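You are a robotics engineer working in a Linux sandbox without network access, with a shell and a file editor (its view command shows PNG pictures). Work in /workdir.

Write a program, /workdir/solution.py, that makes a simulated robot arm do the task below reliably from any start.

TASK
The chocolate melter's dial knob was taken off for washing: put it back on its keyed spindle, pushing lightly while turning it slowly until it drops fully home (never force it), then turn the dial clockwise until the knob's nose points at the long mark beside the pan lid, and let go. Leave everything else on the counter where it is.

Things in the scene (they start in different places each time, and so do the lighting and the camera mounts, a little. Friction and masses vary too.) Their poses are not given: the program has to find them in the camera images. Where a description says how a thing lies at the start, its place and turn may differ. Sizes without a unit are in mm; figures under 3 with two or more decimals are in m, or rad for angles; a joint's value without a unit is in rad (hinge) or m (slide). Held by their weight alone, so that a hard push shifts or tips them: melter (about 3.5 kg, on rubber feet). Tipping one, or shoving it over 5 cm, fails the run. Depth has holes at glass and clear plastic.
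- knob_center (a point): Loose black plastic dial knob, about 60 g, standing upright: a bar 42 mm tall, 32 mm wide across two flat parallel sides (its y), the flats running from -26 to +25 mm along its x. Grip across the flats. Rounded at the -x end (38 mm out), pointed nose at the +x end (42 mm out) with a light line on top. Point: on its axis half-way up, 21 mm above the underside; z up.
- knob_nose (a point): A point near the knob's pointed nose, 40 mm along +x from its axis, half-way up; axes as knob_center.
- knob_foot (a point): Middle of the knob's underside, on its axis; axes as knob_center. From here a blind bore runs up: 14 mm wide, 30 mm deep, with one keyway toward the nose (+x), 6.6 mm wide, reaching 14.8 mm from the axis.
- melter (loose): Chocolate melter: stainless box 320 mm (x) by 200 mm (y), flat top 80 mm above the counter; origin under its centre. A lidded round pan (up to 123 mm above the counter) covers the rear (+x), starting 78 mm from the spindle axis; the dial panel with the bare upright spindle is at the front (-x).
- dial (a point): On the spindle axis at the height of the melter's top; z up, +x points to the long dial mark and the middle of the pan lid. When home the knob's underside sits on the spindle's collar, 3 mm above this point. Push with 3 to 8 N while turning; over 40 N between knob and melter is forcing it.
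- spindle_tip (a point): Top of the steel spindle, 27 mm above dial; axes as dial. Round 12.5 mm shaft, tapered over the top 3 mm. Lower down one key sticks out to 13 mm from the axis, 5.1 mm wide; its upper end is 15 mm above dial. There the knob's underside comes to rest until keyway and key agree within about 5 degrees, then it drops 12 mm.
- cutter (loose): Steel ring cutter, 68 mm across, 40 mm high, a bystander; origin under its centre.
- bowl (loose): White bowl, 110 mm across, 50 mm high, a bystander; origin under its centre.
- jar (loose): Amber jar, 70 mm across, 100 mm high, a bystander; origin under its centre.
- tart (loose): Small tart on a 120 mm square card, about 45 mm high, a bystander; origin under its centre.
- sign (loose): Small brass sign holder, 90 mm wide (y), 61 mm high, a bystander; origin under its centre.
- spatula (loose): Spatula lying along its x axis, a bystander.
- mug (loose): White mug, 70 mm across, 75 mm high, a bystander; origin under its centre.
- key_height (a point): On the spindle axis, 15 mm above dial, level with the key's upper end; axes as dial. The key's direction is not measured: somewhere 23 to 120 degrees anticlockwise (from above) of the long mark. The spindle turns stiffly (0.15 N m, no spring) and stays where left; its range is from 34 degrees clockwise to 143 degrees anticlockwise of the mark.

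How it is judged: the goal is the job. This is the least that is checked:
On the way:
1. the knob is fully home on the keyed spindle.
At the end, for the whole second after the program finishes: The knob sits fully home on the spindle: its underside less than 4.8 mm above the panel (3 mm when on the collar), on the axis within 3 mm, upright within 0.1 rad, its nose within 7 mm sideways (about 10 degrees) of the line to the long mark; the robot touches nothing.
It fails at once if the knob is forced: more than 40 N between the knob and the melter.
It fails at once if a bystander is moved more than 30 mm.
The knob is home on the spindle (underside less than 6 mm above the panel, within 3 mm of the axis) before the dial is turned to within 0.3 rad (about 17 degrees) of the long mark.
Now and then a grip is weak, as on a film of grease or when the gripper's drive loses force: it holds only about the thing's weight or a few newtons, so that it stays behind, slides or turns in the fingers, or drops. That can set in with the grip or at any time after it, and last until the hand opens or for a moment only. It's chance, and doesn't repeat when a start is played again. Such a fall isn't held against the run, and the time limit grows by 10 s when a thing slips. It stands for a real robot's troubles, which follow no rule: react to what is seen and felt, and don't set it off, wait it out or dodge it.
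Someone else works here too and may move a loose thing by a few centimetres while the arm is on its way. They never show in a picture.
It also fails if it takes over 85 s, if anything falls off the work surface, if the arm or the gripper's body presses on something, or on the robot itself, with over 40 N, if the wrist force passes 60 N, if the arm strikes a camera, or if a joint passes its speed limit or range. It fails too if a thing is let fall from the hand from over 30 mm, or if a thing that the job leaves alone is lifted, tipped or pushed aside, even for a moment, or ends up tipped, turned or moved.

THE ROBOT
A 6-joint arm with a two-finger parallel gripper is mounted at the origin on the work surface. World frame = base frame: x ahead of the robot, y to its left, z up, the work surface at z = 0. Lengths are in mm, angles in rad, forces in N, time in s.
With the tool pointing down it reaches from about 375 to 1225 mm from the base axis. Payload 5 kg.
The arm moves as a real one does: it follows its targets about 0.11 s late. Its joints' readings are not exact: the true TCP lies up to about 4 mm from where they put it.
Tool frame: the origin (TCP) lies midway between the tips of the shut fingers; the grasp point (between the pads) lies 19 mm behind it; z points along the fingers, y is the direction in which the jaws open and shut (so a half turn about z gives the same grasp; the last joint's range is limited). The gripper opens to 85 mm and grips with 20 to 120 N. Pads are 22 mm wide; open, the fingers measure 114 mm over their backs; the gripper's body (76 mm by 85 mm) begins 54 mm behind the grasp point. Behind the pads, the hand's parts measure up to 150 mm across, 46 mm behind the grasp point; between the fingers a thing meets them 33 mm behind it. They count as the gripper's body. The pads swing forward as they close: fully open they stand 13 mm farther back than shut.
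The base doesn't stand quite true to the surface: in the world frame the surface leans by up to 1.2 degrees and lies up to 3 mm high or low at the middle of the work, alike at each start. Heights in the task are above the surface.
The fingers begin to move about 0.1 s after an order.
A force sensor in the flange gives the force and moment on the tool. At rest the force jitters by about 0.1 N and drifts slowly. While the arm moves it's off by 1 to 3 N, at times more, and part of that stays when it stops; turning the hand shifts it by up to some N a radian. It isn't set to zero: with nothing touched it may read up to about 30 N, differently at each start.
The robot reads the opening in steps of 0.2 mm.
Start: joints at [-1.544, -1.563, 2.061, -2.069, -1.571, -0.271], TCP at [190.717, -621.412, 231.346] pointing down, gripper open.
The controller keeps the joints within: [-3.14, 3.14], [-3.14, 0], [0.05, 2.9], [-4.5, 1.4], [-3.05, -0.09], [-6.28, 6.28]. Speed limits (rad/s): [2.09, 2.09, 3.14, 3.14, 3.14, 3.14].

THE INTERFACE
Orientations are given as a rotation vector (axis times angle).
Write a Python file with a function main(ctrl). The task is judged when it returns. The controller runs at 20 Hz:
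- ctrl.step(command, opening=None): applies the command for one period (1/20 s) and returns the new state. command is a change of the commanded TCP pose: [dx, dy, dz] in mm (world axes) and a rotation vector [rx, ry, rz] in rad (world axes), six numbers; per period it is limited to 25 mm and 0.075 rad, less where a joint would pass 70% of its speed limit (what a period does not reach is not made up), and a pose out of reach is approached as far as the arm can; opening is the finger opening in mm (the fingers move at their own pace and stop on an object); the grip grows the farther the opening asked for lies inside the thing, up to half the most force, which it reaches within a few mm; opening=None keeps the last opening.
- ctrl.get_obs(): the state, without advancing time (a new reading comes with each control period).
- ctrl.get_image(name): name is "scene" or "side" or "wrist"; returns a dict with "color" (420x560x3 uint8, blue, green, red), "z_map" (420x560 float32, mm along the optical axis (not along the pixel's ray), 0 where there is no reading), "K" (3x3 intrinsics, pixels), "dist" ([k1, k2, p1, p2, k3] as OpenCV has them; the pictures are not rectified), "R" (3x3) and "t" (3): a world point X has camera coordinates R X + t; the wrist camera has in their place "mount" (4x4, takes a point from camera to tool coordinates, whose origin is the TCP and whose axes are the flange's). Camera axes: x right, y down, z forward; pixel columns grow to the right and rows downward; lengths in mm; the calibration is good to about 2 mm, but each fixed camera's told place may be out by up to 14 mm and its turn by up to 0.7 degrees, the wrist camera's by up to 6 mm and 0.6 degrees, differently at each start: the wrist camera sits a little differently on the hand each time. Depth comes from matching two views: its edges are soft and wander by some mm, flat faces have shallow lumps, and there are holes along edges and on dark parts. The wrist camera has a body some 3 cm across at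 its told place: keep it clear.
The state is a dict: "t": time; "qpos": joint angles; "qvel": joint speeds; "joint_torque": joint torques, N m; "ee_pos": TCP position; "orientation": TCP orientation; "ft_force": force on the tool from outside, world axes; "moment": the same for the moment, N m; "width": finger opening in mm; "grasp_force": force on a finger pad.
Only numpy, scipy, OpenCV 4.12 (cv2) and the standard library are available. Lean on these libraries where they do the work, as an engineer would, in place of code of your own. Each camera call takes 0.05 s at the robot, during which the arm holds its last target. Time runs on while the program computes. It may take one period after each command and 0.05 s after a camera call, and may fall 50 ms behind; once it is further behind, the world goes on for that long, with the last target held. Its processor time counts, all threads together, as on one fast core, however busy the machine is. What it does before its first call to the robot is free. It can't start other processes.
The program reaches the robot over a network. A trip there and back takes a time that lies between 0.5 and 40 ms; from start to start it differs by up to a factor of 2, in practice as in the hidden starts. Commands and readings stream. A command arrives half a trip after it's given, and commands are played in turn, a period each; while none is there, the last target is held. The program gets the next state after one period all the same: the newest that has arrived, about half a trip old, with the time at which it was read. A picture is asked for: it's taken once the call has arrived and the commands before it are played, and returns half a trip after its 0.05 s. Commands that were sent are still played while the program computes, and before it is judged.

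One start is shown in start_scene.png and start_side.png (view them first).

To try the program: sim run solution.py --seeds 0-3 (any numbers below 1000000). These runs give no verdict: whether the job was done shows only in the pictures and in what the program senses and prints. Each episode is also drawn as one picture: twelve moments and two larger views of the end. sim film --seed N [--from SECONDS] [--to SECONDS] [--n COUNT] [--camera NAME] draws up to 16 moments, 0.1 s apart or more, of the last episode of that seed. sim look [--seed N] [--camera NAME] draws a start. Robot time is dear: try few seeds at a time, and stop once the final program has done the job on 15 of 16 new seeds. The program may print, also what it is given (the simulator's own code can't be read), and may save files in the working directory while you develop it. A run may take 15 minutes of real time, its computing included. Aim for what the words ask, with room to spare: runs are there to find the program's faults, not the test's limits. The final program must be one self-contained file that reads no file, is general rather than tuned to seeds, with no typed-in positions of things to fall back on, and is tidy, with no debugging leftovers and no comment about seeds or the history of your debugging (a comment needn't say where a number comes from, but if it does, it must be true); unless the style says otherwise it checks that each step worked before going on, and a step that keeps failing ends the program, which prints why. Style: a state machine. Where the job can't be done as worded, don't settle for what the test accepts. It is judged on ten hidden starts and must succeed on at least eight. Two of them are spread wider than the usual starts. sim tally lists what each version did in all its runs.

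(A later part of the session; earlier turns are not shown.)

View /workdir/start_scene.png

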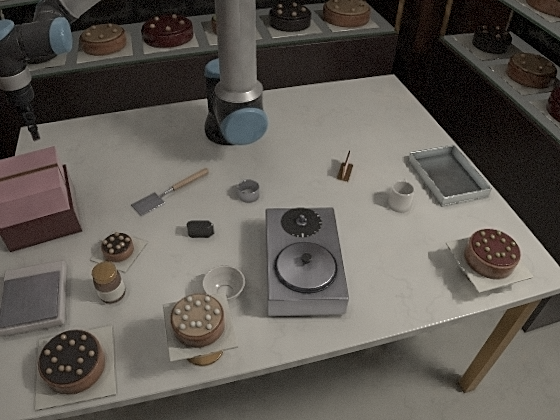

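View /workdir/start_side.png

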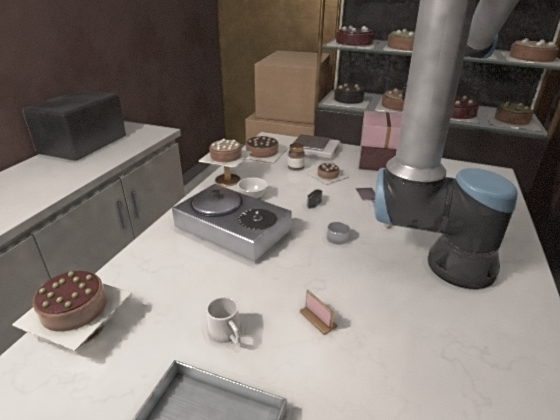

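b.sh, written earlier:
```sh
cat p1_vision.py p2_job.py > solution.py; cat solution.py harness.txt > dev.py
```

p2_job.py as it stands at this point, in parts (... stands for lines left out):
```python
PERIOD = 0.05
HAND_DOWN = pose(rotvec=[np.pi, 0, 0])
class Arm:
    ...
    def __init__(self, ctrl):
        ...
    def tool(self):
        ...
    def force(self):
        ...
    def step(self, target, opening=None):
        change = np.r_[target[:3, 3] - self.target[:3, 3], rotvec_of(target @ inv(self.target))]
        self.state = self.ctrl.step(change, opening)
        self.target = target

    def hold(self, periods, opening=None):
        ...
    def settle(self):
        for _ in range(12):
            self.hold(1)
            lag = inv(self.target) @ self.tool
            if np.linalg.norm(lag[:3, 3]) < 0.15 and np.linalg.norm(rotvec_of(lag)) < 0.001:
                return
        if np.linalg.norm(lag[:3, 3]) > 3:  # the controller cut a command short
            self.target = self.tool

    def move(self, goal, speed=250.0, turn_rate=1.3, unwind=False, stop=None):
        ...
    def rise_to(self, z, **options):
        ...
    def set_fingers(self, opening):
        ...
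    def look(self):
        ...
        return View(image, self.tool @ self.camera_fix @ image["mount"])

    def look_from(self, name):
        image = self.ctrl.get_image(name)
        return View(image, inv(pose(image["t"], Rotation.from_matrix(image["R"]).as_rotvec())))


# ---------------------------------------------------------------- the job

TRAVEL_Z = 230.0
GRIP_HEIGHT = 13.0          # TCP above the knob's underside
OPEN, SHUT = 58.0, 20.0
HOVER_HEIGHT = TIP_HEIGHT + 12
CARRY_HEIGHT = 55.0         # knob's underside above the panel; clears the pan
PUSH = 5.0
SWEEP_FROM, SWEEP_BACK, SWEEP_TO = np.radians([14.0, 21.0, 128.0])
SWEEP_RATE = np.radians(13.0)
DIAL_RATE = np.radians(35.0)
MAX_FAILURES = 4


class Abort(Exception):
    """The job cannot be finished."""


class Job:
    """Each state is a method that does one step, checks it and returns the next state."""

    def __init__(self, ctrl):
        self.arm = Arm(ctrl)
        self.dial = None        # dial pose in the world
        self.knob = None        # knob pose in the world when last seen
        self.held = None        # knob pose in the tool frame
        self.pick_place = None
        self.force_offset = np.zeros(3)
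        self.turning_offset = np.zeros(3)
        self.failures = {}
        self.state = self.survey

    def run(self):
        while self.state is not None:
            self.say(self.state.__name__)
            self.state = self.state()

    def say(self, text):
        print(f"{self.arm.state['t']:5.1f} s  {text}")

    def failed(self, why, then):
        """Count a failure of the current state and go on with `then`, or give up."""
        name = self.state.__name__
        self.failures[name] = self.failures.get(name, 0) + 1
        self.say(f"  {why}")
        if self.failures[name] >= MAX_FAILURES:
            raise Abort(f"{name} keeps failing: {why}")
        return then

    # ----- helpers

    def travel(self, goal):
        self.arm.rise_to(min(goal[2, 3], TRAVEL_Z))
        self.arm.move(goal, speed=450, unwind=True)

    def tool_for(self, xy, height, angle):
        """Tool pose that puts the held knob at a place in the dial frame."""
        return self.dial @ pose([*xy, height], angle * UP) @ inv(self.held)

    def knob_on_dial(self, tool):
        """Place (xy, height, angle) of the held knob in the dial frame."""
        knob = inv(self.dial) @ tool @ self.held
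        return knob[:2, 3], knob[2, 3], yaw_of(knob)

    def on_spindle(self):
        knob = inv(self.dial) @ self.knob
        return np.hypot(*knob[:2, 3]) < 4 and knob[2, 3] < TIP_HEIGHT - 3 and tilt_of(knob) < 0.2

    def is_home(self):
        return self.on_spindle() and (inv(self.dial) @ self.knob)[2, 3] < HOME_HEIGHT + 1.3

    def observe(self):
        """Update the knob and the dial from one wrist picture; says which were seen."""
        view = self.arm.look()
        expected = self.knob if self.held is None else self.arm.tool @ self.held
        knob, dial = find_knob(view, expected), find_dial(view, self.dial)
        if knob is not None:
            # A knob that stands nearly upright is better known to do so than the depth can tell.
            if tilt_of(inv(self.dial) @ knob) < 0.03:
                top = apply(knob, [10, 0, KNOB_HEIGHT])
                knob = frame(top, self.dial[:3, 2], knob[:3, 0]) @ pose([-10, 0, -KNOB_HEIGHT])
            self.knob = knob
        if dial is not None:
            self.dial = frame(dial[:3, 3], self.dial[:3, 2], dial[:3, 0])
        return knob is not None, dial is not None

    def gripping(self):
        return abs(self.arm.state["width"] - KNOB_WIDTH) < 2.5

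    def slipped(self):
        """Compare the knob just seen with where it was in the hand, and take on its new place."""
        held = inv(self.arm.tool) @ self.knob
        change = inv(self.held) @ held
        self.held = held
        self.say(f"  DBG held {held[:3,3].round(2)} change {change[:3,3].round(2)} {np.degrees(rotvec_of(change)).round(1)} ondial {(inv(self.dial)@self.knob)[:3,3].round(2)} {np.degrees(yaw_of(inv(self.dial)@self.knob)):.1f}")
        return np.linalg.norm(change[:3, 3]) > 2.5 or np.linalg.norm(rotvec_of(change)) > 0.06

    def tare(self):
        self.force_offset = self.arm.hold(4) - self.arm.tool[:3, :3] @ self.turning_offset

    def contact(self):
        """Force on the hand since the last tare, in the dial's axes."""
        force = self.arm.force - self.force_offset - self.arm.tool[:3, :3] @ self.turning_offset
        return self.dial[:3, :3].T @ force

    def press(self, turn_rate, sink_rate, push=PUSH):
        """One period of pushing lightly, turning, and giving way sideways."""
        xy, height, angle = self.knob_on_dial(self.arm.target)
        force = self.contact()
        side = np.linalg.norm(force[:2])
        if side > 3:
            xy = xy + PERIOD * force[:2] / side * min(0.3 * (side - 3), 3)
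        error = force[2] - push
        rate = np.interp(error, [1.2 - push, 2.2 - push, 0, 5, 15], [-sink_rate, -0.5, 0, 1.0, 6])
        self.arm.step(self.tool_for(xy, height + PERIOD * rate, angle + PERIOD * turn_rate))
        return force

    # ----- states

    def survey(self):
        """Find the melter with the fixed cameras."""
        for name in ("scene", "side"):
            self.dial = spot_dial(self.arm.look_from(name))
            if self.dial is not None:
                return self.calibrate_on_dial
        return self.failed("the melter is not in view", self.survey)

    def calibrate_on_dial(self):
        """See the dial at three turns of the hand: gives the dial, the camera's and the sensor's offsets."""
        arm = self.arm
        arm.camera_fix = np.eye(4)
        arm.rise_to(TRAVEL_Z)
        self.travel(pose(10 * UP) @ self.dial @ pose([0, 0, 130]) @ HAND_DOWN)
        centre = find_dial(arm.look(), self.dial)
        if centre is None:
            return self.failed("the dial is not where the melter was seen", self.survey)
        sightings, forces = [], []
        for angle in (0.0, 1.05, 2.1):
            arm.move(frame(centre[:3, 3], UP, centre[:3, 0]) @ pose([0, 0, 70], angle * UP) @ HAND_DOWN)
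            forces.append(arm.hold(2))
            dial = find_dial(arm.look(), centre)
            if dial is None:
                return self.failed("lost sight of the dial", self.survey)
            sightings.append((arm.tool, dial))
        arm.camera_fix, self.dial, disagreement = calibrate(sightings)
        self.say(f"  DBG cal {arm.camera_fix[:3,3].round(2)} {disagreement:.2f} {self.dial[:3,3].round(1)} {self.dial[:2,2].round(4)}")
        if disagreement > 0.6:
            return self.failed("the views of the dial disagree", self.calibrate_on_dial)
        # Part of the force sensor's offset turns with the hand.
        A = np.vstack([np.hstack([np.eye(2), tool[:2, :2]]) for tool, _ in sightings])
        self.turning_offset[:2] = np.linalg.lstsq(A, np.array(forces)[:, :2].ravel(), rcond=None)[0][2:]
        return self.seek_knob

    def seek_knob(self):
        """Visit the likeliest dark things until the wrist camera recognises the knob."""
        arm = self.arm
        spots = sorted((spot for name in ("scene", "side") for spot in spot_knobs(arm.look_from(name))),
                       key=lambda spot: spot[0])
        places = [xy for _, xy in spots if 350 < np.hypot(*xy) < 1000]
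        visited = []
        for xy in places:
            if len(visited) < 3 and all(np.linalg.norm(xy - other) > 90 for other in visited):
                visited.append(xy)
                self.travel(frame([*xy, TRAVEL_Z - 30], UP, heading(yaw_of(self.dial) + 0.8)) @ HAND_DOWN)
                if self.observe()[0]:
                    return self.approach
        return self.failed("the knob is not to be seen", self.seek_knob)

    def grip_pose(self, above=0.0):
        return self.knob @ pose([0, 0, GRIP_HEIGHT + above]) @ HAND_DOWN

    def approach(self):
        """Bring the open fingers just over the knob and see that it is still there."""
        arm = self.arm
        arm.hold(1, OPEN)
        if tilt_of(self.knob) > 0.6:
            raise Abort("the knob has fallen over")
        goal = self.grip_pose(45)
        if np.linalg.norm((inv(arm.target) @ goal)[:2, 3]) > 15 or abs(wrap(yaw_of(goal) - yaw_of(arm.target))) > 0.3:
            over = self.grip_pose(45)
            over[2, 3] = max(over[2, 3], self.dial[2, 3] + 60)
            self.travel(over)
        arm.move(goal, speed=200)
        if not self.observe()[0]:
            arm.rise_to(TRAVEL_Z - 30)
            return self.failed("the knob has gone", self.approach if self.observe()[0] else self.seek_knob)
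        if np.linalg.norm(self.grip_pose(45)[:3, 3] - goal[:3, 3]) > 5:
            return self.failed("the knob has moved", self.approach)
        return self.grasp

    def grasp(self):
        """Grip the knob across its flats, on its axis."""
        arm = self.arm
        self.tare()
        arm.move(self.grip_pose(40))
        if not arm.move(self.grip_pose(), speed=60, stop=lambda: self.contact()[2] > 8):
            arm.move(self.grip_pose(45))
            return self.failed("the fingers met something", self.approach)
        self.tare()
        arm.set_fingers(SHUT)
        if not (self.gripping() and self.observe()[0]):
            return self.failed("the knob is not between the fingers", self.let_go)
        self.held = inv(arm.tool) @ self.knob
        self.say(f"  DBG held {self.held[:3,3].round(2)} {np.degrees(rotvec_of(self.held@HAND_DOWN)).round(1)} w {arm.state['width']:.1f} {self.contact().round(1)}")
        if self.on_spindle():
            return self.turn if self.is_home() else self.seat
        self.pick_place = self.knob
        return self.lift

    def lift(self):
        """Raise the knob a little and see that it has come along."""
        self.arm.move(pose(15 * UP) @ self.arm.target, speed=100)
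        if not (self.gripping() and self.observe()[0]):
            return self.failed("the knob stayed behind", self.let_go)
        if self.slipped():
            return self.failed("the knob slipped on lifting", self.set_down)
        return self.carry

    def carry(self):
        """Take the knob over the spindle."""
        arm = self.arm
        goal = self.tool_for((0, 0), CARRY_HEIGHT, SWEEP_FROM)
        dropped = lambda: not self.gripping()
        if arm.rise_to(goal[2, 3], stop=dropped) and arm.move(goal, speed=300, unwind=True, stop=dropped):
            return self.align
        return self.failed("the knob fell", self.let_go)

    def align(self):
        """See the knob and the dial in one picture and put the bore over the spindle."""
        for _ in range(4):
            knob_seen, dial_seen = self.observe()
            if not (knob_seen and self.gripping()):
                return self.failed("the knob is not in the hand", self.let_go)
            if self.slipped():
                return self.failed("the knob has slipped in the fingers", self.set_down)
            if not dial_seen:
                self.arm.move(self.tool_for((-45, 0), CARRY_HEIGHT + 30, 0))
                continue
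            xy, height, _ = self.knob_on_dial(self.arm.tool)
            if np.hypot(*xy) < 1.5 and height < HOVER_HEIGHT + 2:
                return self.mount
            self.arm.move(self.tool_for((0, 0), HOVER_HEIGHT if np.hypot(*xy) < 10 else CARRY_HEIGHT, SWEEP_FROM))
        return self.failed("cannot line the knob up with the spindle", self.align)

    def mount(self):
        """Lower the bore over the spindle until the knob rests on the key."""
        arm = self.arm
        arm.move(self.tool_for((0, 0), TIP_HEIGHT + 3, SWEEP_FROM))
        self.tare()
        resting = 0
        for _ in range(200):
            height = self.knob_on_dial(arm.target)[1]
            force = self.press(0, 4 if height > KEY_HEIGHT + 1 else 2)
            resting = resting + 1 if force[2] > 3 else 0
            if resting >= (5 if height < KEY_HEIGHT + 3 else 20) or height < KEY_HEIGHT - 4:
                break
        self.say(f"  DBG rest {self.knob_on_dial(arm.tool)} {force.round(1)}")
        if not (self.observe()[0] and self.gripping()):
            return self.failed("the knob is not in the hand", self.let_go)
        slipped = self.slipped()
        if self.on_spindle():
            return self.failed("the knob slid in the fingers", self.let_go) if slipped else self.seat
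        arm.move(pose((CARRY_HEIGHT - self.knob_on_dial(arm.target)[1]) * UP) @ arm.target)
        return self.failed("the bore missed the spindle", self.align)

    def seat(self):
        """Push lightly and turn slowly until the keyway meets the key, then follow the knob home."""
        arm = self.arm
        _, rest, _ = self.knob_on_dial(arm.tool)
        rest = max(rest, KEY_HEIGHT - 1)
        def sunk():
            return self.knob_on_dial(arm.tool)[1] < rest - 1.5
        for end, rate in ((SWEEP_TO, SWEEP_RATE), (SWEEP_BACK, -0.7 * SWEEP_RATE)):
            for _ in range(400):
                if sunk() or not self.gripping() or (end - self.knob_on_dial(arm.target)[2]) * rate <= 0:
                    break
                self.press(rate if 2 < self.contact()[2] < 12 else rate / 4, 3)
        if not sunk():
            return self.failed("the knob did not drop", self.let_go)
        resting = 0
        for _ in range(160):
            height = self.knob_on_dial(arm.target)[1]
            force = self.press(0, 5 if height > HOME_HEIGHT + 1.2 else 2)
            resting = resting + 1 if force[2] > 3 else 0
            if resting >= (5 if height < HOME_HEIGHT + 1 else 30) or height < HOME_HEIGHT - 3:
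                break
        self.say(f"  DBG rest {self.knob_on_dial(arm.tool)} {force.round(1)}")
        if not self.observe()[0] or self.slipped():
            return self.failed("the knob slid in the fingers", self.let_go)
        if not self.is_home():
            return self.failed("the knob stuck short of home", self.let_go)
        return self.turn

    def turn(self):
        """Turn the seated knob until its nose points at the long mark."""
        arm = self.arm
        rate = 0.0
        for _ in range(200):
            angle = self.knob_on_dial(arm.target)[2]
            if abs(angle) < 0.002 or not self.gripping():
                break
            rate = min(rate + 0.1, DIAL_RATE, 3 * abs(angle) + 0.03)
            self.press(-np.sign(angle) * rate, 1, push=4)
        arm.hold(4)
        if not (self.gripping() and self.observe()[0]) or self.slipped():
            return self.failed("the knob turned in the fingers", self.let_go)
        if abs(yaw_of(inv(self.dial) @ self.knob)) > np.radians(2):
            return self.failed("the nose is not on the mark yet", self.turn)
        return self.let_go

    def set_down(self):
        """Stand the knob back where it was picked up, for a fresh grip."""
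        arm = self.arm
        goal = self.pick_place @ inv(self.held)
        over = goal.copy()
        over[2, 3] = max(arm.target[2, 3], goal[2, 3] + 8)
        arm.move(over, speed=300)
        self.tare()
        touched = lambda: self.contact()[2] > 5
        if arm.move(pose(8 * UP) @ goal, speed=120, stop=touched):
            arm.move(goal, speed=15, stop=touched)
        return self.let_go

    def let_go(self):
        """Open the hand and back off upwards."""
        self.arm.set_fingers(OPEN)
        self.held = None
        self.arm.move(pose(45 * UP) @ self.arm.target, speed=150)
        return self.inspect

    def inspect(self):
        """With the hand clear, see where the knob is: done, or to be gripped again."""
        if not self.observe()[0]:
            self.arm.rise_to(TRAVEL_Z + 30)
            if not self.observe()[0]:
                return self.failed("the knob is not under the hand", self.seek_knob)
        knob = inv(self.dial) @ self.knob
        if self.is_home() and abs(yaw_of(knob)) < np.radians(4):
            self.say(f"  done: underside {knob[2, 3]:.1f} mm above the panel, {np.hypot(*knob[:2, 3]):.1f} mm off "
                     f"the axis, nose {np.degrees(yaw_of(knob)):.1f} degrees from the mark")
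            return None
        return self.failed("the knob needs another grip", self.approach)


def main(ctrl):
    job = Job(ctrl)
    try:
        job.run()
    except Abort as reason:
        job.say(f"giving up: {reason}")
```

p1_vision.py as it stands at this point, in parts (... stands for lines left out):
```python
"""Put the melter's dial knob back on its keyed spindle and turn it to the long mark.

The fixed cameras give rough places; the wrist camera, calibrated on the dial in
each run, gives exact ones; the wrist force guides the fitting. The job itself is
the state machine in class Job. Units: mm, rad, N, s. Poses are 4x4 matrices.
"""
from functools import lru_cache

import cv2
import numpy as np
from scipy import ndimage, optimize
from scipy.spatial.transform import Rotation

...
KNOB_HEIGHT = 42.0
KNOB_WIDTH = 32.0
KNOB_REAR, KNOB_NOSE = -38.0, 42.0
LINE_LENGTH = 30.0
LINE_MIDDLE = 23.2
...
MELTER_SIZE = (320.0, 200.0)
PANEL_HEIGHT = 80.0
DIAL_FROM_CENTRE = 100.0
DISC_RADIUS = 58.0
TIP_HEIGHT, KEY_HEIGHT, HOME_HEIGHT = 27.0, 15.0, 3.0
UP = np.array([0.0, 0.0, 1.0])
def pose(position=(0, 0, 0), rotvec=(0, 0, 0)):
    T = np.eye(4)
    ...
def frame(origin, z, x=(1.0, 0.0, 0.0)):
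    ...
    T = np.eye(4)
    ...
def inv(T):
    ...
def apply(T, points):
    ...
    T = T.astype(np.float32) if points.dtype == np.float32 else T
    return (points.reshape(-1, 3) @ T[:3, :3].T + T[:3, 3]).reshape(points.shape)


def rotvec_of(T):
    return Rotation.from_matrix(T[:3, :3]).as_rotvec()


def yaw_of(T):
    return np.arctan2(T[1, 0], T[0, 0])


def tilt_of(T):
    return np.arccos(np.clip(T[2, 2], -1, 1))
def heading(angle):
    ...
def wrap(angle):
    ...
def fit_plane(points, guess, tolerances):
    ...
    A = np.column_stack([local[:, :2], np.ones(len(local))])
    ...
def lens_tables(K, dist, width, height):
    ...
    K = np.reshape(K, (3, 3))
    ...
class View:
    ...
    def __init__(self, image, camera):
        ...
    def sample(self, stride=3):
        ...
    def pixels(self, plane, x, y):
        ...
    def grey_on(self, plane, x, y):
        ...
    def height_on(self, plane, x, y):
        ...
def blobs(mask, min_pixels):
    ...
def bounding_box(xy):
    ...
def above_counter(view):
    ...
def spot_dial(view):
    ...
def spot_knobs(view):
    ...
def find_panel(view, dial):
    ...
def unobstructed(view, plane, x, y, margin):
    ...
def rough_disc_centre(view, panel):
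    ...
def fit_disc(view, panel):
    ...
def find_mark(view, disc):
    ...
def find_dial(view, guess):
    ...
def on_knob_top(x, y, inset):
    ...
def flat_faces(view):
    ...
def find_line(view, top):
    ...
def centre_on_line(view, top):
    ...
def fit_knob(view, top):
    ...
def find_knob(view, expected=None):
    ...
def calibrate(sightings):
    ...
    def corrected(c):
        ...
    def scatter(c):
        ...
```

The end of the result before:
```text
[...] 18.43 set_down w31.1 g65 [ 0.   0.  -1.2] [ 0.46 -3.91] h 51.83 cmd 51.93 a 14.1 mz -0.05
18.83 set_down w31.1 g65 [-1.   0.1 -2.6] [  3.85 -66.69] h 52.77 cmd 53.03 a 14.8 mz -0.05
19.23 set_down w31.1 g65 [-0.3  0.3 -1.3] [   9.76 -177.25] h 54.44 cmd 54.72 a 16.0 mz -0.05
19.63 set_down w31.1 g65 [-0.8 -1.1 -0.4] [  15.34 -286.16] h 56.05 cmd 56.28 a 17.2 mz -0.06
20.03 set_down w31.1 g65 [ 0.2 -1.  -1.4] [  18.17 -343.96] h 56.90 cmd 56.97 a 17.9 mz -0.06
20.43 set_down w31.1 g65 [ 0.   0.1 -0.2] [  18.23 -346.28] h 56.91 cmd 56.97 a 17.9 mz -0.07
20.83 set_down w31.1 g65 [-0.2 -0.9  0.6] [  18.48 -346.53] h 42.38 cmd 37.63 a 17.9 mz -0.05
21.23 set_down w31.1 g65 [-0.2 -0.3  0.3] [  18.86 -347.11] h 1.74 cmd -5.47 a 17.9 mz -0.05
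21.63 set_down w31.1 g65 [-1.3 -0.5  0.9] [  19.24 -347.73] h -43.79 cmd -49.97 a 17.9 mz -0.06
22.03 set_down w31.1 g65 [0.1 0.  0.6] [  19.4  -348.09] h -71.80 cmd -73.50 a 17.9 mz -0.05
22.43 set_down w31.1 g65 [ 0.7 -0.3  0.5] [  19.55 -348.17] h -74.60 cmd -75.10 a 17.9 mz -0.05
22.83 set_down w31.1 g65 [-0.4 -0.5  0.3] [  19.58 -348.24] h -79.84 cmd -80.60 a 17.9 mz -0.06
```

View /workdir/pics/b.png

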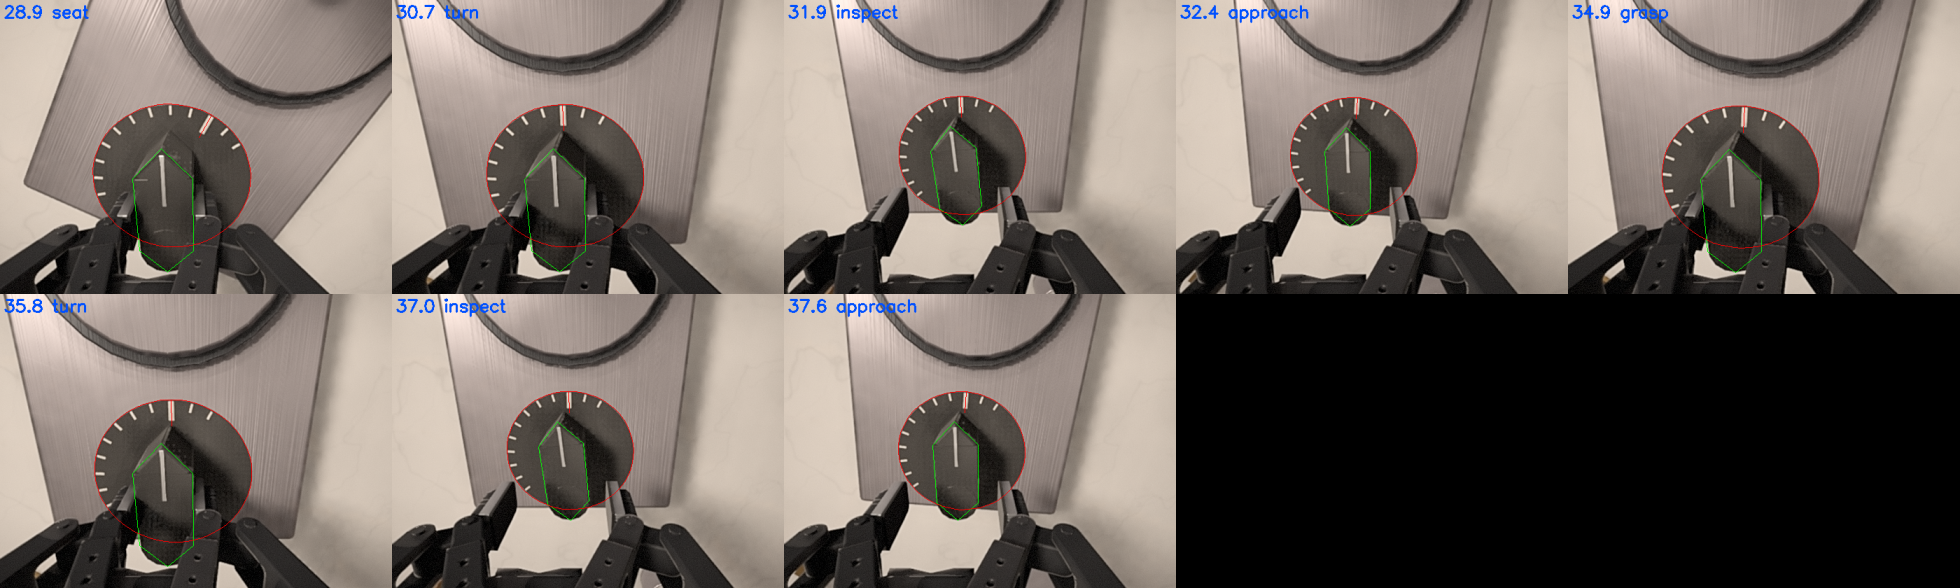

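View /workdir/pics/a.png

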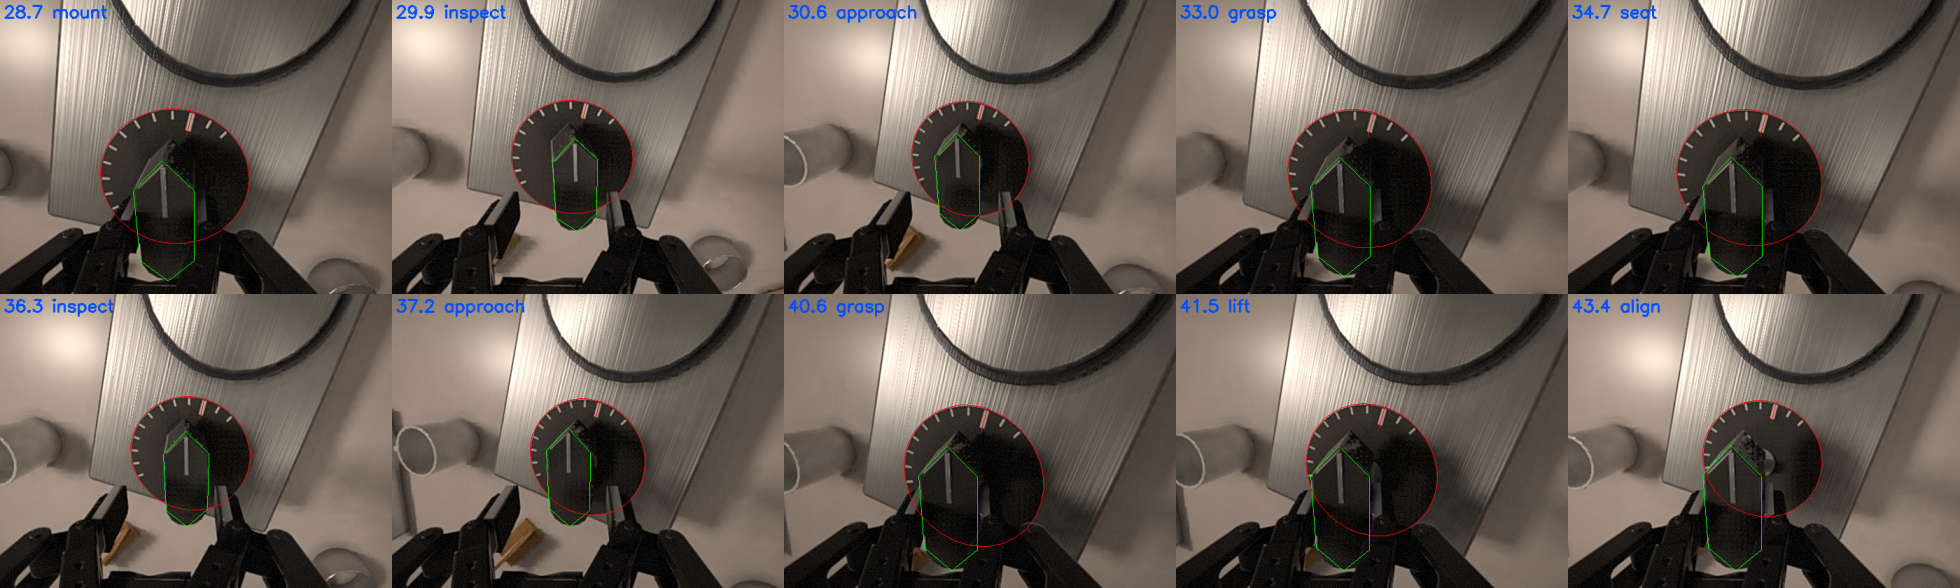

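```bash
cd /workdir; python3 - <<'E'
s=open('p2_job.py').read()
head=s[:s.index("# ---------------------------------------------------------------- the job")]
head=head.replace('''        change = np.r_[target[:3, 3] - self.target[:3, 3], rotvec_of(target @ inv(self.target))]
        self.state = self.ctrl.step(change, opening)
        self.target = target
''','''        """One period towards a pose, kept within what the controller passes on."""
        shift, turn = target[:3, 3] - self.target[:3, 3], rotvec_of(target @ inv(self.target))
        share = 1 / max(1, np.linalg.norm(shift) / 24, np.linalg.norm(turn) / 0.072)
        self.state = self.ctrl.step(share * np.r_[shift, turn], opening)
        self.target = pose(self.target[:3, 3] + share * shift, rotvec_of(pose(rotvec=share * turn) @ self.target))
''')
head=head.replace('''        for _ in range(12):
            self.hold(1)
            lag = inv(self.target) @ self.tool
            if np.linalg.norm(lag[:3, 3]) < 0.15 and np.linalg.norm(rotvec_of(lag)) < 0.001:
                return
        if np.linalg.norm(lag[:3, 3]) > 3:  # the controller cut a command short
''','''        for _ in range(12):
            self.hold(1)
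            distance, angle = difference(self.target, self.tool)
            if distance < 0.15 and angle < 0.001:
                return
        if distance > 1.5 or angle > 0.01:  # the controller cut a command short
''')
job='''# ---------------------------------------------------------------- the job

TRAVEL_Z = 230.0
LOOK_Z = 200.0
GRIP_HEIGHTS = (13.0, 25.0)     # TCP above the knob's underside: usual, and beside something tall
OPEN, SHUT = 52.0, 20.0
FIRM_GRIP = 25.0
HOVER_HEIGHT = TIP_HEIGHT + 12
CARRY_HEIGHT = 55.0             # knob's underside above the panel; clears the pan
PUSH = 5.5
SWEEP_FROM, SWEEP_BACK, SWEEP_TO = np.radians([14.0, 21.0, 128.0])
SWEEP_RATE = np.radians(13.0)
DIAL_RATE = np.radians(30.0)
KEY_PLAY = np.radians(4.0)
MAX_FAILURES = 5


class Abort(Exception):
    """The job cannot be finished."""


class Job:
    """Each state is a method that does one step, checks it and returns the next state."""

    def __init__(self, ctrl):
        self.arm = Arm(ctrl)
        self.dial = None        # dial pose in the world
        self.knob = None        # knob pose in the world when last seen
        self.held = None        # knob pose in the tool frame while it is gripped
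        self.pick_place = None
        self.surroundings = np.zeros((0, 3))
        self.force_offset = np.zeros(3)
        self.turning_offset = np.zeros(3)
        self.failures = Counter()
        self.state = self.survey

    def run(self):
        while self.state is not None:
            self.say(self.state.__name__)
            self.state = self.state()

    def say(self, text):
        print(f"{self.arm.state['t']:5.1f} s  {text}")

    def failed(self, why, then):
        """Count a failure of the current state and go on with `then`, or give up."""
        name = self.state.__name__
        self.failures[name] += 1
        if self.failures[name] >= MAX_FAILURES:
            raise Abort(f"{name} keeps failing: {why}")
        self.say(f"  {why}")
        return then

    # ----- seeing

    def observe(self):
        """Update the knob and the dial from one wrist picture; says which were seen."""
        view = self.arm.look()
        expected = self.knob if self.held is None else self.arm.tool @ self.held
        knob, dial = find_knob(view, expected), find_dial(view, self.dial)
        if knob is not None:
            if tilt_of(inv(self.dial) @ knob) < 0.025:  # within the depth's error of upright
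                middle = np.array([0, 0, KNOB_HEIGHT])
                knob = frame(apply(knob, middle), self.dial[:3, 2], knob[:3, 0]) @ pose(-middle)
            self.knob = knob
        if dial is not None:
            self.dial = frame(dial[:3, 3], self.dial[:3, 2], dial[:3, 0])
        if self.arm.tool[2, 3] > LOOK_Z - 10:
            points = view.sample()
            self.surroundings = points[points[:, 2] < LOOK_Z - 40]
        return knob is not None, dial is not None

    def sees_knob(self):
        return self.observe()[0]

    def on_spindle(self):
        tip = apply(inv(self.knob) @ self.dial, [0, 0, TIP_HEIGHT])
        return np.hypot(*tip[:2]) < 4 and tip[2] > 3 and tilt_of(self.knob) < 0.4

    def is_home(self):
        knob = inv(self.dial) @ self.knob
        return self.on_spindle() and knob[2, 3] < HOME_HEIGHT + 1.2 and tilt_of(knob) < 0.07

    def nose_angle(self):
        return yaw_of(inv(self.dial) @ self.knob)

    def slipped(self):
        """Compare the knob just seen with where it was in the hand, and take on its new place."""
        before, self.held = self.held, inv(self.arm.tool) @ self.knob
        distance, angle = difference(before, self.held)
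        self.say(f"  DBG held {self.held[:3,3].round(2)} change {distance:.2f} {np.degrees(angle):.1f} ondial {(inv(self.dial)@self.knob)[:3,3].round(1)} {np.degrees(self.nose_angle()):.1f} f {self.contact().round(1)} g {self.arm.state['grasp_force']:.0f}")
        return distance > 2.5 or angle > 0.06

    # ----- feeling

    def gripping(self):
        return abs(self.arm.state["width"] - KNOB_WIDTH) < 3

    def firm(self):
        return self.gripping() and self.arm.state["grasp_force"] > FIRM_GRIP

    def tare(self):
        self.force_offset = self.arm.hold(4) - self.arm.tool[:3, :3] @ self.turning_offset

    def contact(self):
        """Force on the hand since the last tare, in the dial's axes."""
        force = self.arm.force - self.force_offset - self.arm.tool[:3, :3] @ self.turning_offset
        return self.dial[:3, :3].T @ force

    # ----- moving

    def travel(self, goal):
        self.arm.rise_to(goal[2, 3])
        over = goal.copy()
        over[2, 3] = max(goal[2, 3], min(self.arm.target[2, 3], LOOK_Z - 50))
        self.arm.move(over, speed=450, unwind=True)
        if over[2, 3] > goal[2, 3]:
            self.arm.move(goal)

    def grip_pose(self, above=0.0):
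        """Tool pose for the grip, high enough for the knuckles to clear what stands near."""
        x, y, z = apply(inv(self.knob), self.surroundings).T
        beside = (np.abs(x) < 35) & (np.abs(y) > 30) & (np.abs(y) < 78)
        needed = z[beside] - np.interp(np.abs(y[beside]), [40, 70], [28, 56])
        height = np.clip(np.sort(needed)[-5] if len(needed) > 5 else 0, *GRIP_HEIGHTS)
        return self.knob @ pose([0, 0, height + above]) @ HAND_DOWN

    def tool_for(self, height, angle, x=0.0):
        """Tool pose that holds the knob upright at a place in the dial frame."""
        return self.dial @ pose([x, 0, height], angle * UP) @ inv(self.held)

    def aim(self):
        """Commanded pose of the held knob in the dial frame."""
        return inv(self.dial) @ self.arm.target @ self.held

    def press(self, turn_rate, sink_rate):
        """One period of pushing lightly, turning about the knob's axis and giving way sideways."""
        force = self.contact()
        side = np.linalg.norm(force[:2])
        give = force[:2] / max(side, 1) * np.clip(0.3 * (side - 3), 0, 3)
        rise = np.interp(force[2], [1.2, 2.5, PUSH, PUSH + 5, PUSH + 15], [-sink_rate, -0.5, 0, 1, 6])
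        knob = self.aim() @ pose(rotvec=PERIOD * turn_rate * UP)
        self.arm.step(self.dial @ pose(PERIOD * np.r_[give, rise]) @ knob @ inv(self.held))

    def sink_to(self, stop_height):
        """Lower the knob until it rests on something or has passed the expected stop."""
        resting = 0
        for _ in range(200):
            gap = self.aim()[2, 3] - stop_height
            self.press(0, 4.5 if gap > 1 else 2)
            resting = resting + 1 if self.contact()[2] > 3 else 0
            if resting >= (5 if gap < 1 else 25) or gap < -3.5:
                return

    def turn_to(self, goal):
        """Turn the seated knob to an angle; stops early if the grip gives."""
        rate = 0.0
        for _ in range(200):
            left = goal - yaw_of(self.aim())
            if abs(left) < 0.003 or not self.firm():
                return
            rate = min(rate + 0.06, DIAL_RATE, 4 * abs(left) + 0.04)
            self.press(np.sign(left) * rate, 1)

    # ----- states

    def survey(self):
        """Find the melter with the fixed cameras."""
        for name in ("scene", "side"):
            dial = spot_dial(self.arm.look_from(name))
            if dial is not None:
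                self.dial = dial
                return self.calibrate_on_dial
        return self.failed("the melter is not in view", self.survey)

    def calibrate_on_dial(self):
        """See the dial at three turns of the hand: gives its pose and the camera's and sensor's offsets."""
        arm = self.arm
        arm.camera_fix = np.eye(4)
        arm.rise_to(TRAVEL_Z)
        self.travel(self.dial @ pose([0, 0, 140]) @ HAND_DOWN)
        centre = find_dial(arm.look(), self.dial)
        if centre is None:
            return self.failed("the dial is not where the melter was seen", self.survey)
        sightings, forces = [], []
        for angle in (0.0, 1.05, 2.1):
            arm.move(frame(centre[:3, 3], UP, centre[:3, 0]) @ pose([0, 0, 70], angle * UP) @ HAND_DOWN)
            forces.append(arm.hold(2))
            dial = find_dial(arm.look(), centre)
            if dial is None:
                return self.failed("lost sight of the dial", self.survey)
            sightings.append((arm.tool, dial))
        arm.camera_fix, self.dial, disagreement = calibrate(sightings)
        self.say(f"  DBG cal {arm.camera_fix[:3,3].round(2)} {disagreement:.2f} {self.dial[:3,3].round(1)} {np.degrees(yaw_of(self.dial)):.0f}")
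        if disagreement > 0.5:
            return self.failed("the views of the dial disagree", self.calibrate_on_dial)
        # Part of the force sensor's offset turns with the hand.
        A = np.vstack([np.hstack([np.eye(2), tool[:2, :2]]) for tool, _ in sightings])
        self.turning_offset[:2] = np.linalg.lstsq(A, np.array(forces)[:, :2].ravel(), rcond=None)[0][2:]
        return self.seek_knob

    def seek_knob(self):
        """Visit the likeliest dark things until the wrist camera recognises the knob."""
        spots = [spot for name in ("scene", "side") for spot in spot_knobs(self.arm.look_from(name))]
        places = []
        for _, xy in sorted(spots, key=lambda spot: spot[0]):
            if 330 < np.hypot(*xy) < 1000 and all(np.linalg.norm(xy - other) > 90 for other in places):
                places.append(xy)
        for xy in places[:3] + [self.dial[:2, 3]]:
            reachable = xy * max(1, 420 / np.hypot(*xy))
            self.travel(frame([*reachable, TRAVEL_Z], UP, heading(yaw_of(self.dial) + 0.8)) @ HAND_DOWN)
            if self.sees_knob():
                return self.approach
        return self.failed("no upright knob is to be seen", self.seek_knob)

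    def approach(self):
        """Bring the open fingers just over the knob and see that it is still there."""
        arm = self.arm
        arm.hold(1, OPEN)
        goal = self.grip_pose(45)
        distance, angle = difference(arm.target, goal)
        if distance > 45 or angle > 0.6:
            over = goal.copy()
            over[2, 3] = max(goal[2, 3], self.dial[2, 3] + 60)
            self.travel(over)
        arm.move(goal, speed=200)
        if not self.sees_knob():
            return self.failed("the knob has gone", self.inspect)
        distance, angle = difference(goal, self.grip_pose(45))
        if distance > 6 or angle > 0.15:
            return self.failed("the knob has moved", self.approach)
        return self.grasp

    def grasp(self):
        """Grip the knob across its flats, on its axis."""
        arm = self.arm
        arm.move(self.grip_pose(42))
        self.tare()
        if not arm.move(self.grip_pose(), speed=45, stop=lambda: self.contact()[2] > 6):
            arm.move(self.grip_pose(45))
            return self.failed("the fingers met something", self.approach)
        self.tare()
        arm.set_fingers(SHUT)
        if not (self.gripping() and self.sees_knob()):
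            return self.failed("the knob is not between the fingers", self.let_go)
        if not self.firm():
            return self.failed("the grip is weak", self.let_go)
        self.held = inv(arm.tool) @ self.knob
        self.say(f"  DBG knob {self.knob[:3,3].round()} {np.degrees(yaw_of(self.knob)):.0f} tilt {np.degrees(tilt_of(self.knob)):.0f} held {self.held[:3,3].round(2)} {np.degrees(rotvec_of(self.held@HAND_DOWN)).round(1)} w {arm.state['width']:.1f} {self.contact().round(1)}")
        if self.on_spindle():
            return self.turn if self.is_home() else self.straighten
        self.pick_place = self.knob
        return self.lift

    def lift(self):
        """Raise the knob to carrying height, seeing on the way that it comes along."""
        arm = self.arm
        for z in (arm.target[2, 3] + 15, self.tool_for(CARRY_HEIGHT, 0)[2, 3]):
            arm.rise_to(z, speed=180, stop=lambda: not self.firm())
            if not self.gripping():
                return self.failed("the knob has left the fingers", self.let_go)
            if not self.firm() or not self.sees_knob() or self.slipped():
                return self.failed("the grip gave on lifting", self.set_down)
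        return self.carry

    def carry(self):
        """Take the knob over the spindle."""
        if self.arm.move(self.tool_for(CARRY_HEIGHT, SWEEP_FROM), speed=300, unwind=True,
                         stop=lambda: not self.gripping()):
            return self.align
        return self.failed("the knob fell", self.let_go)

    def align(self):
        """See the knob and the dial in one picture and put the bore over the spindle."""
        for _ in range(5):
            knob_seen, dial_seen = self.observe()
            if not self.gripping():
                return self.failed("the knob fell", self.let_go)
            if not knob_seen or tilt_of(inv(self.arm.tool) @ self.knob @ HAND_DOWN) > 0.45:
                return self.failed("the knob has swung in the fingers", self.set_down)
            if self.slipped():
                self.say("  the knob has shifted in the fingers")
            knob = inv(self.dial) @ self.knob
            off_axis = np.hypot(*knob[:2, 3])
            if not dial_seen:
                self.arm.move(self.tool_for(CARRY_HEIGHT + 30, 0, x=-45))
            elif off_axis < 1.5 and knob[2, 3] < HOVER_HEIGHT + 2:
                self.arm.move(self.tool_for(TIP_HEIGHT + 3, SWEEP_FROM))
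                return self.mount
            else:
                self.arm.move(self.tool_for(HOVER_HEIGHT if off_axis < 10 else CARRY_HEIGHT, SWEEP_FROM))
        return self.failed("cannot line the knob up with the spindle", self.align)

    def straighten(self):
        """Stand a knob that was left leaning on the key upright, just clear of it."""
        goal = self.tool_for(KEY_HEIGHT + 2.5, self.nose_angle())
        if self.arm.move(goal, speed=12, turn_rate=0.25, stop=lambda: np.linalg.norm(self.contact()) > 15):
            return self.mount
        return self.failed("the knob binds on the spindle", self.let_go)

    def mount(self):
        """Lower the bore over the spindle until the knob rests on the key."""
        self.tare()
        self.sink_to(KEY_HEIGHT)
        if not (self.gripping() and self.sees_knob()):
            return self.failed("the knob is not in the hand", self.let_go)
        slipped = self.slipped()
        if not self.on_spindle():
            self.arm.move(pose((CARRY_HEIGHT - self.aim()[2, 3]) * UP) @ self.arm.target)
            return self.failed("the bore missed the spindle", self.align)
        if slipped or not self.firm():
            return self.failed("the grip gave", self.let_go)
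        return self.seat

    def seat(self):
        """Push lightly and turn slowly until the keyway meets the key, then follow the knob home.

        The search runs anticlockwise first, so that catching the key cannot carry
        the spindle towards the mark before the knob is home.
        """
        dropped = max(self.aim()[2, 3], KEY_HEIGHT - 1) - 1.5
        for end, rate in ((SWEEP_TO, SWEEP_RATE), (SWEEP_BACK, -0.7 * SWEEP_RATE)):
            for _ in range(400):
                if self.aim()[2, 3] < dropped or not self.firm() or (end - yaw_of(self.aim())) * rate <= 0:
                    break
                self.press(rate if 2 < self.contact()[2] < 10 else rate / 4, 3)
        if not self.firm():
            return self.failed("the grip gave", self.let_go)
        if self.aim()[2, 3] >= dropped:
            return self.failed("the knob did not drop", self.let_go)
        self.sink_to(HOME_HEIGHT)
        if not self.sees_knob() or self.slipped():
            return self.failed("the knob slid in the fingers", self.let_go)
        if not self.is_home():
            return self.failed("the knob stuck short of home", self.let_go)
        return self.turn

    def turn(self):
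        """Turn the nose to the long mark, ending mid-way in the key's play so that it cannot spring back."""
        self.turn_to(-KEY_PLAY)
        self.turn_to(0)
        self.arm.hold(4)
        if not (self.gripping() and self.sees_knob()) or self.slipped():
            return self.failed("the knob turned in the fingers", self.let_go)
        if abs(self.nose_angle()) > np.radians(2):
            return self.failed("the nose is not on the mark yet", self.turn if self.firm() else self.let_go)
        return self.let_go

    def set_down(self):
        """Stand the knob back where it was picked up, for a fresh grip."""
        arm = self.arm
        goal = self.pick_place @ inv(self.held)
        over = goal.copy()
        over[2, 3] = arm.target[2, 3]
        if difference(over, arm.target)[0] > 10:
            arm.move(over, speed=300, unwind=True, stop=lambda: not self.gripping())
        self.tare()
        ended = lambda: self.contact()[2] > 5 or not self.gripping()
        # The last stretch is slow: the knob may hang lower than it did.
        over[2, 3] = min(over[2, 3], goal[2, 3] + 22)
        if arm.move(over, speed=150, stop=ended):
            arm.move(goal, speed=20, stop=ended)
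        return self.let_go

    def let_go(self):
        """Open the hand and back off upwards."""
        self.arm.set_fingers(OPEN)
        self.held = None
        self.arm.move(pose(45 * UP) @ self.arm.target, speed=150)
        return self.inspect

    def inspect(self):
        """With the hand clear, see where the knob is: done, or to be gripped again."""
        if not self.sees_knob():
            self.arm.rise_to(TRAVEL_Z + 30)
            if not self.sees_knob():
                return self.failed("the knob is not under the hand", self.seek_knob)
        if not (self.is_home() and abs(self.nose_angle()) < np.radians(5)):
            return self.failed("the knob needs another grip", self.approach)
        x, y, z = (inv(self.dial) @ self.knob)[:3, 3]
        self.say(f"  done: underside {z:.1f} mm above the panel, {np.hypot(x, y):.1f} mm off the axis, "
                 f"nose {np.degrees(self.nose_angle()):.1f} degrees from the mark")
        return None


def main(ctrl):
    job = Job(ctrl)
    try:
        job.run()
    except Abort as reason:
        job.say(f"giving up: {reason}")
'''
open('p2_job.py','w').write(head+job)
s=open('p1_vision.py').read()
s=s.replace("from functools import","from collections import Counter\nfrom functools import")
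s=s.replace('''def yaw_of''','''def difference(A, B):
    """Distance and angle between two poses."""
    change = inv(A) @ B
    return np.linalg.norm(change[:3, 3]), np.linalg.norm(rotvec_of(change))


def yaw_of''')
open('p1_vision.py','w').write(s)
s=open('harness.txt').read()
s=s.replace("j.knob_on_dial(pose(st['ee_pos'],st['orientation'])),j.knob_on_dial(j.arm.target))","kod(j,pose(st['ee_pos'],st['orientation'])),kod(j,j.arm.target))")
s=s.replace("_main = main","""def kod(j,T):
    k=inv(j.dial)@T@j.held; return k[:2,3],k[2,3],yaw_of(k)
np.set_printoptions(suppress=True)
FAULT=None""")
s=s.replace("            st=ctrl.step(c,o); j=s.job","            j=s.job\n            if FAULT: o=FAULT(j,o)\n            st=ctrl.step(c,o)")
open('harness.txt','w').write(s)
E
cat > f.sh <<'E'
# compact run log
awk '/^seed .*ran|^seed .*fail|^seed .*:/{printf "\n%s\n",$0;next} /peaks|Trace|Error|File/{print;next} /drawn|printed/{next} /DBG (cal|knob)|giving|done|log /{print;next} /DBG/{next} /^ +[0-9.]+ s    /{print;next} {next}'
E
sh b.sh; sim run dev.py --seeds 3,7-11 | tee last.txt | sh f.sh
```

```text

seed 3: ran (34.46 s, 0.07 s of it while the program computed)
  peaks (forces smoothed over 0.04 s; joint_speed as a share of its limit): {'wrist_N': 11.59, 'joint_speed': 0.45}; upsets: ['knob was moved 25 mm at 1.5 s']
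      7.4 s    DBG cal [-1.23 -2.02  0.  ] 0.04 [614.7  89.9  85.4] 3
     16.0 s    DBG knob [ 524. -171.   -0.] -13 tilt 1 held [-0.16 -0.11 13.48] [ 0.  -0.   0.1] w 31.1 [ 0.5 -0.2  3.1]
     33.1 s    done: underside 2.7 mm above the panel, 0.6 mm off the axis, nose -0.3 degrees from the mark
    log 67314

seed 7: ran (40.83 s, 0.11 s of it while the program computed)
  peaks (forces smoothed over 0.04 s; joint_speed as a share of its limit): {'wrist_N': 13.28, 'joint_speed': 0.46}
      7.5 s    DBG cal [-0.7  -0.35  0.  ] 0.05 [595.   95.3  85. ] -9
     18.4 s    DBG knob [ 443. -369.   -4.] -141 tilt 1 held [-0.33 -0.06 13.71] [-0.  -0.  -0.1] w 31.1 [-0.1 -0.2  3.3]
     39.4 s    done: underside 2.6 mm above the panel, 0.7 mm off the axis, nose -0.6 degrees from the mark
    log 90135

seed 8: ran (45.74 s, 0.17 s of it while the program computed)
  peaks (forces smoothed over 0.04 s; joint_speed as a share of its limit): {'wrist_N': 11.06, 'joint_speed': 0.53}; upsets: ['knob was moved 16 mm at 11.8 s']
      7.3 s    DBG cal [0.68 0.22 0.  ] 0.09 [462.4 147.9  85.3] 9
     14.3 s    the knob has moved
     17.6 s    DBG knob [ 535. -151.   -2.] -179 tilt 1 held [-0.16 -0.04 13.36] [-0.   0.   0.1] w 31.1 [-0.  -0.1  3. ]
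     43.1 s    the knob turned in the fingers
     44.3 s    done: underside 2.8 mm above the panel, 0.4 mm off the axis, nose -0.1 degrees from the mark
    log 59008

seed 9: ran (47.76 s, 0.07 s of it while the program computed)
  peaks (forces smoothed over 0.04 s; joint_speed as a share of its limit): {'wrist_N': 14.24, 'joint_speed': 0.47}; upsets: ['knob was moved 22 mm at 11.1 s']
      7.5 s    DBG cal [-1.25 -4.37  0.  ] 0.09 [609.4 123.6  85.6] 9
     13.1 s    the knob has moved
     16.6 s    DBG knob [ 447. -232.   -2.] -2 tilt 1 held [-0.12 -0.12 13.67] [ 0.  -0.  -0.6] w 31.1 [ 0.2 -0.2  3.4]
     16.7 s    the grip gave on lifting
     18.5 s    the knob needs another grip
     21.6 s    DBG knob [ 447. -232.   -2.] -3 tilt 1 held [-0.13 -0.19 13.73] [ 0.  -0.  -0.5] w 31.1 [-0.   0.5  3.6]
     46.4 s    done: underside 2.5 mm above the panel, 1.1 mm off the axis, nose -0.7 degrees from the mark
    log 99739

seed 10: ran (38.93 s, 0.06 s of it while the program computed)
  peaks (forces smoothed over 0.04 s; joint_speed as a share of its limit): {'wrist_N': 15.1, 'joint_speed': 0.51}
      7.3 s    DBG cal [2.78 1.92 0.  ] 0.07 [507.9 119.5  81.2] -12
     15.8 s    DBG knob [ 527. -150.   -5.] -20 tilt 1 held [-0.33 -0.16 13.51] [ 0.  -0.  -0.1] w 31.3 [0.2 0.1 2.7]
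     37.6 s    done: underside 2.7 mm above the panel, 0.7 mm off the axis, nose -0.8 degrees from the mark
    log 13350

seed 11: ran (33.97 s, 0.12 s of it while the program computed)
  peaks (forces smoothed over 0.04 s; joint_speed as a share of its limit): {'wrist_N': 10.83, 'joint_speed': 0.52}
      7.2 s    DBG cal [ 4.33 -3.57  0.  ] 0.05 [432.2  97.4  81.3] -17
     15.1 s    DBG knob [ 462. -207.   -6.] 21 tilt 1 held [-0.11 -0.01 13.37] [ 0.  -0.  -0.1] w 31.1 [0.1 0.5 3.3]
     32.6 s    done: underside 2.9 mm above the panel, 0.4 mm off the axis, nose -0.6 degrees from the mark
    log 53035

seed 3 drawn, picture: /workdir/pics/film_22_3.png

seed 7 drawn, picture: /workdir/pics/film_22_7.png

seed 8 drawn, picture: /workdir/pics/film_22_8.png

seed 9 drawn, picture: /workdir/pics/film_22_9.png

seed 10 drawn, picture: /workdir/pics/film_22_10.png

seed 11 drawn, picture: /workdir/pics/film_22_11.png
```

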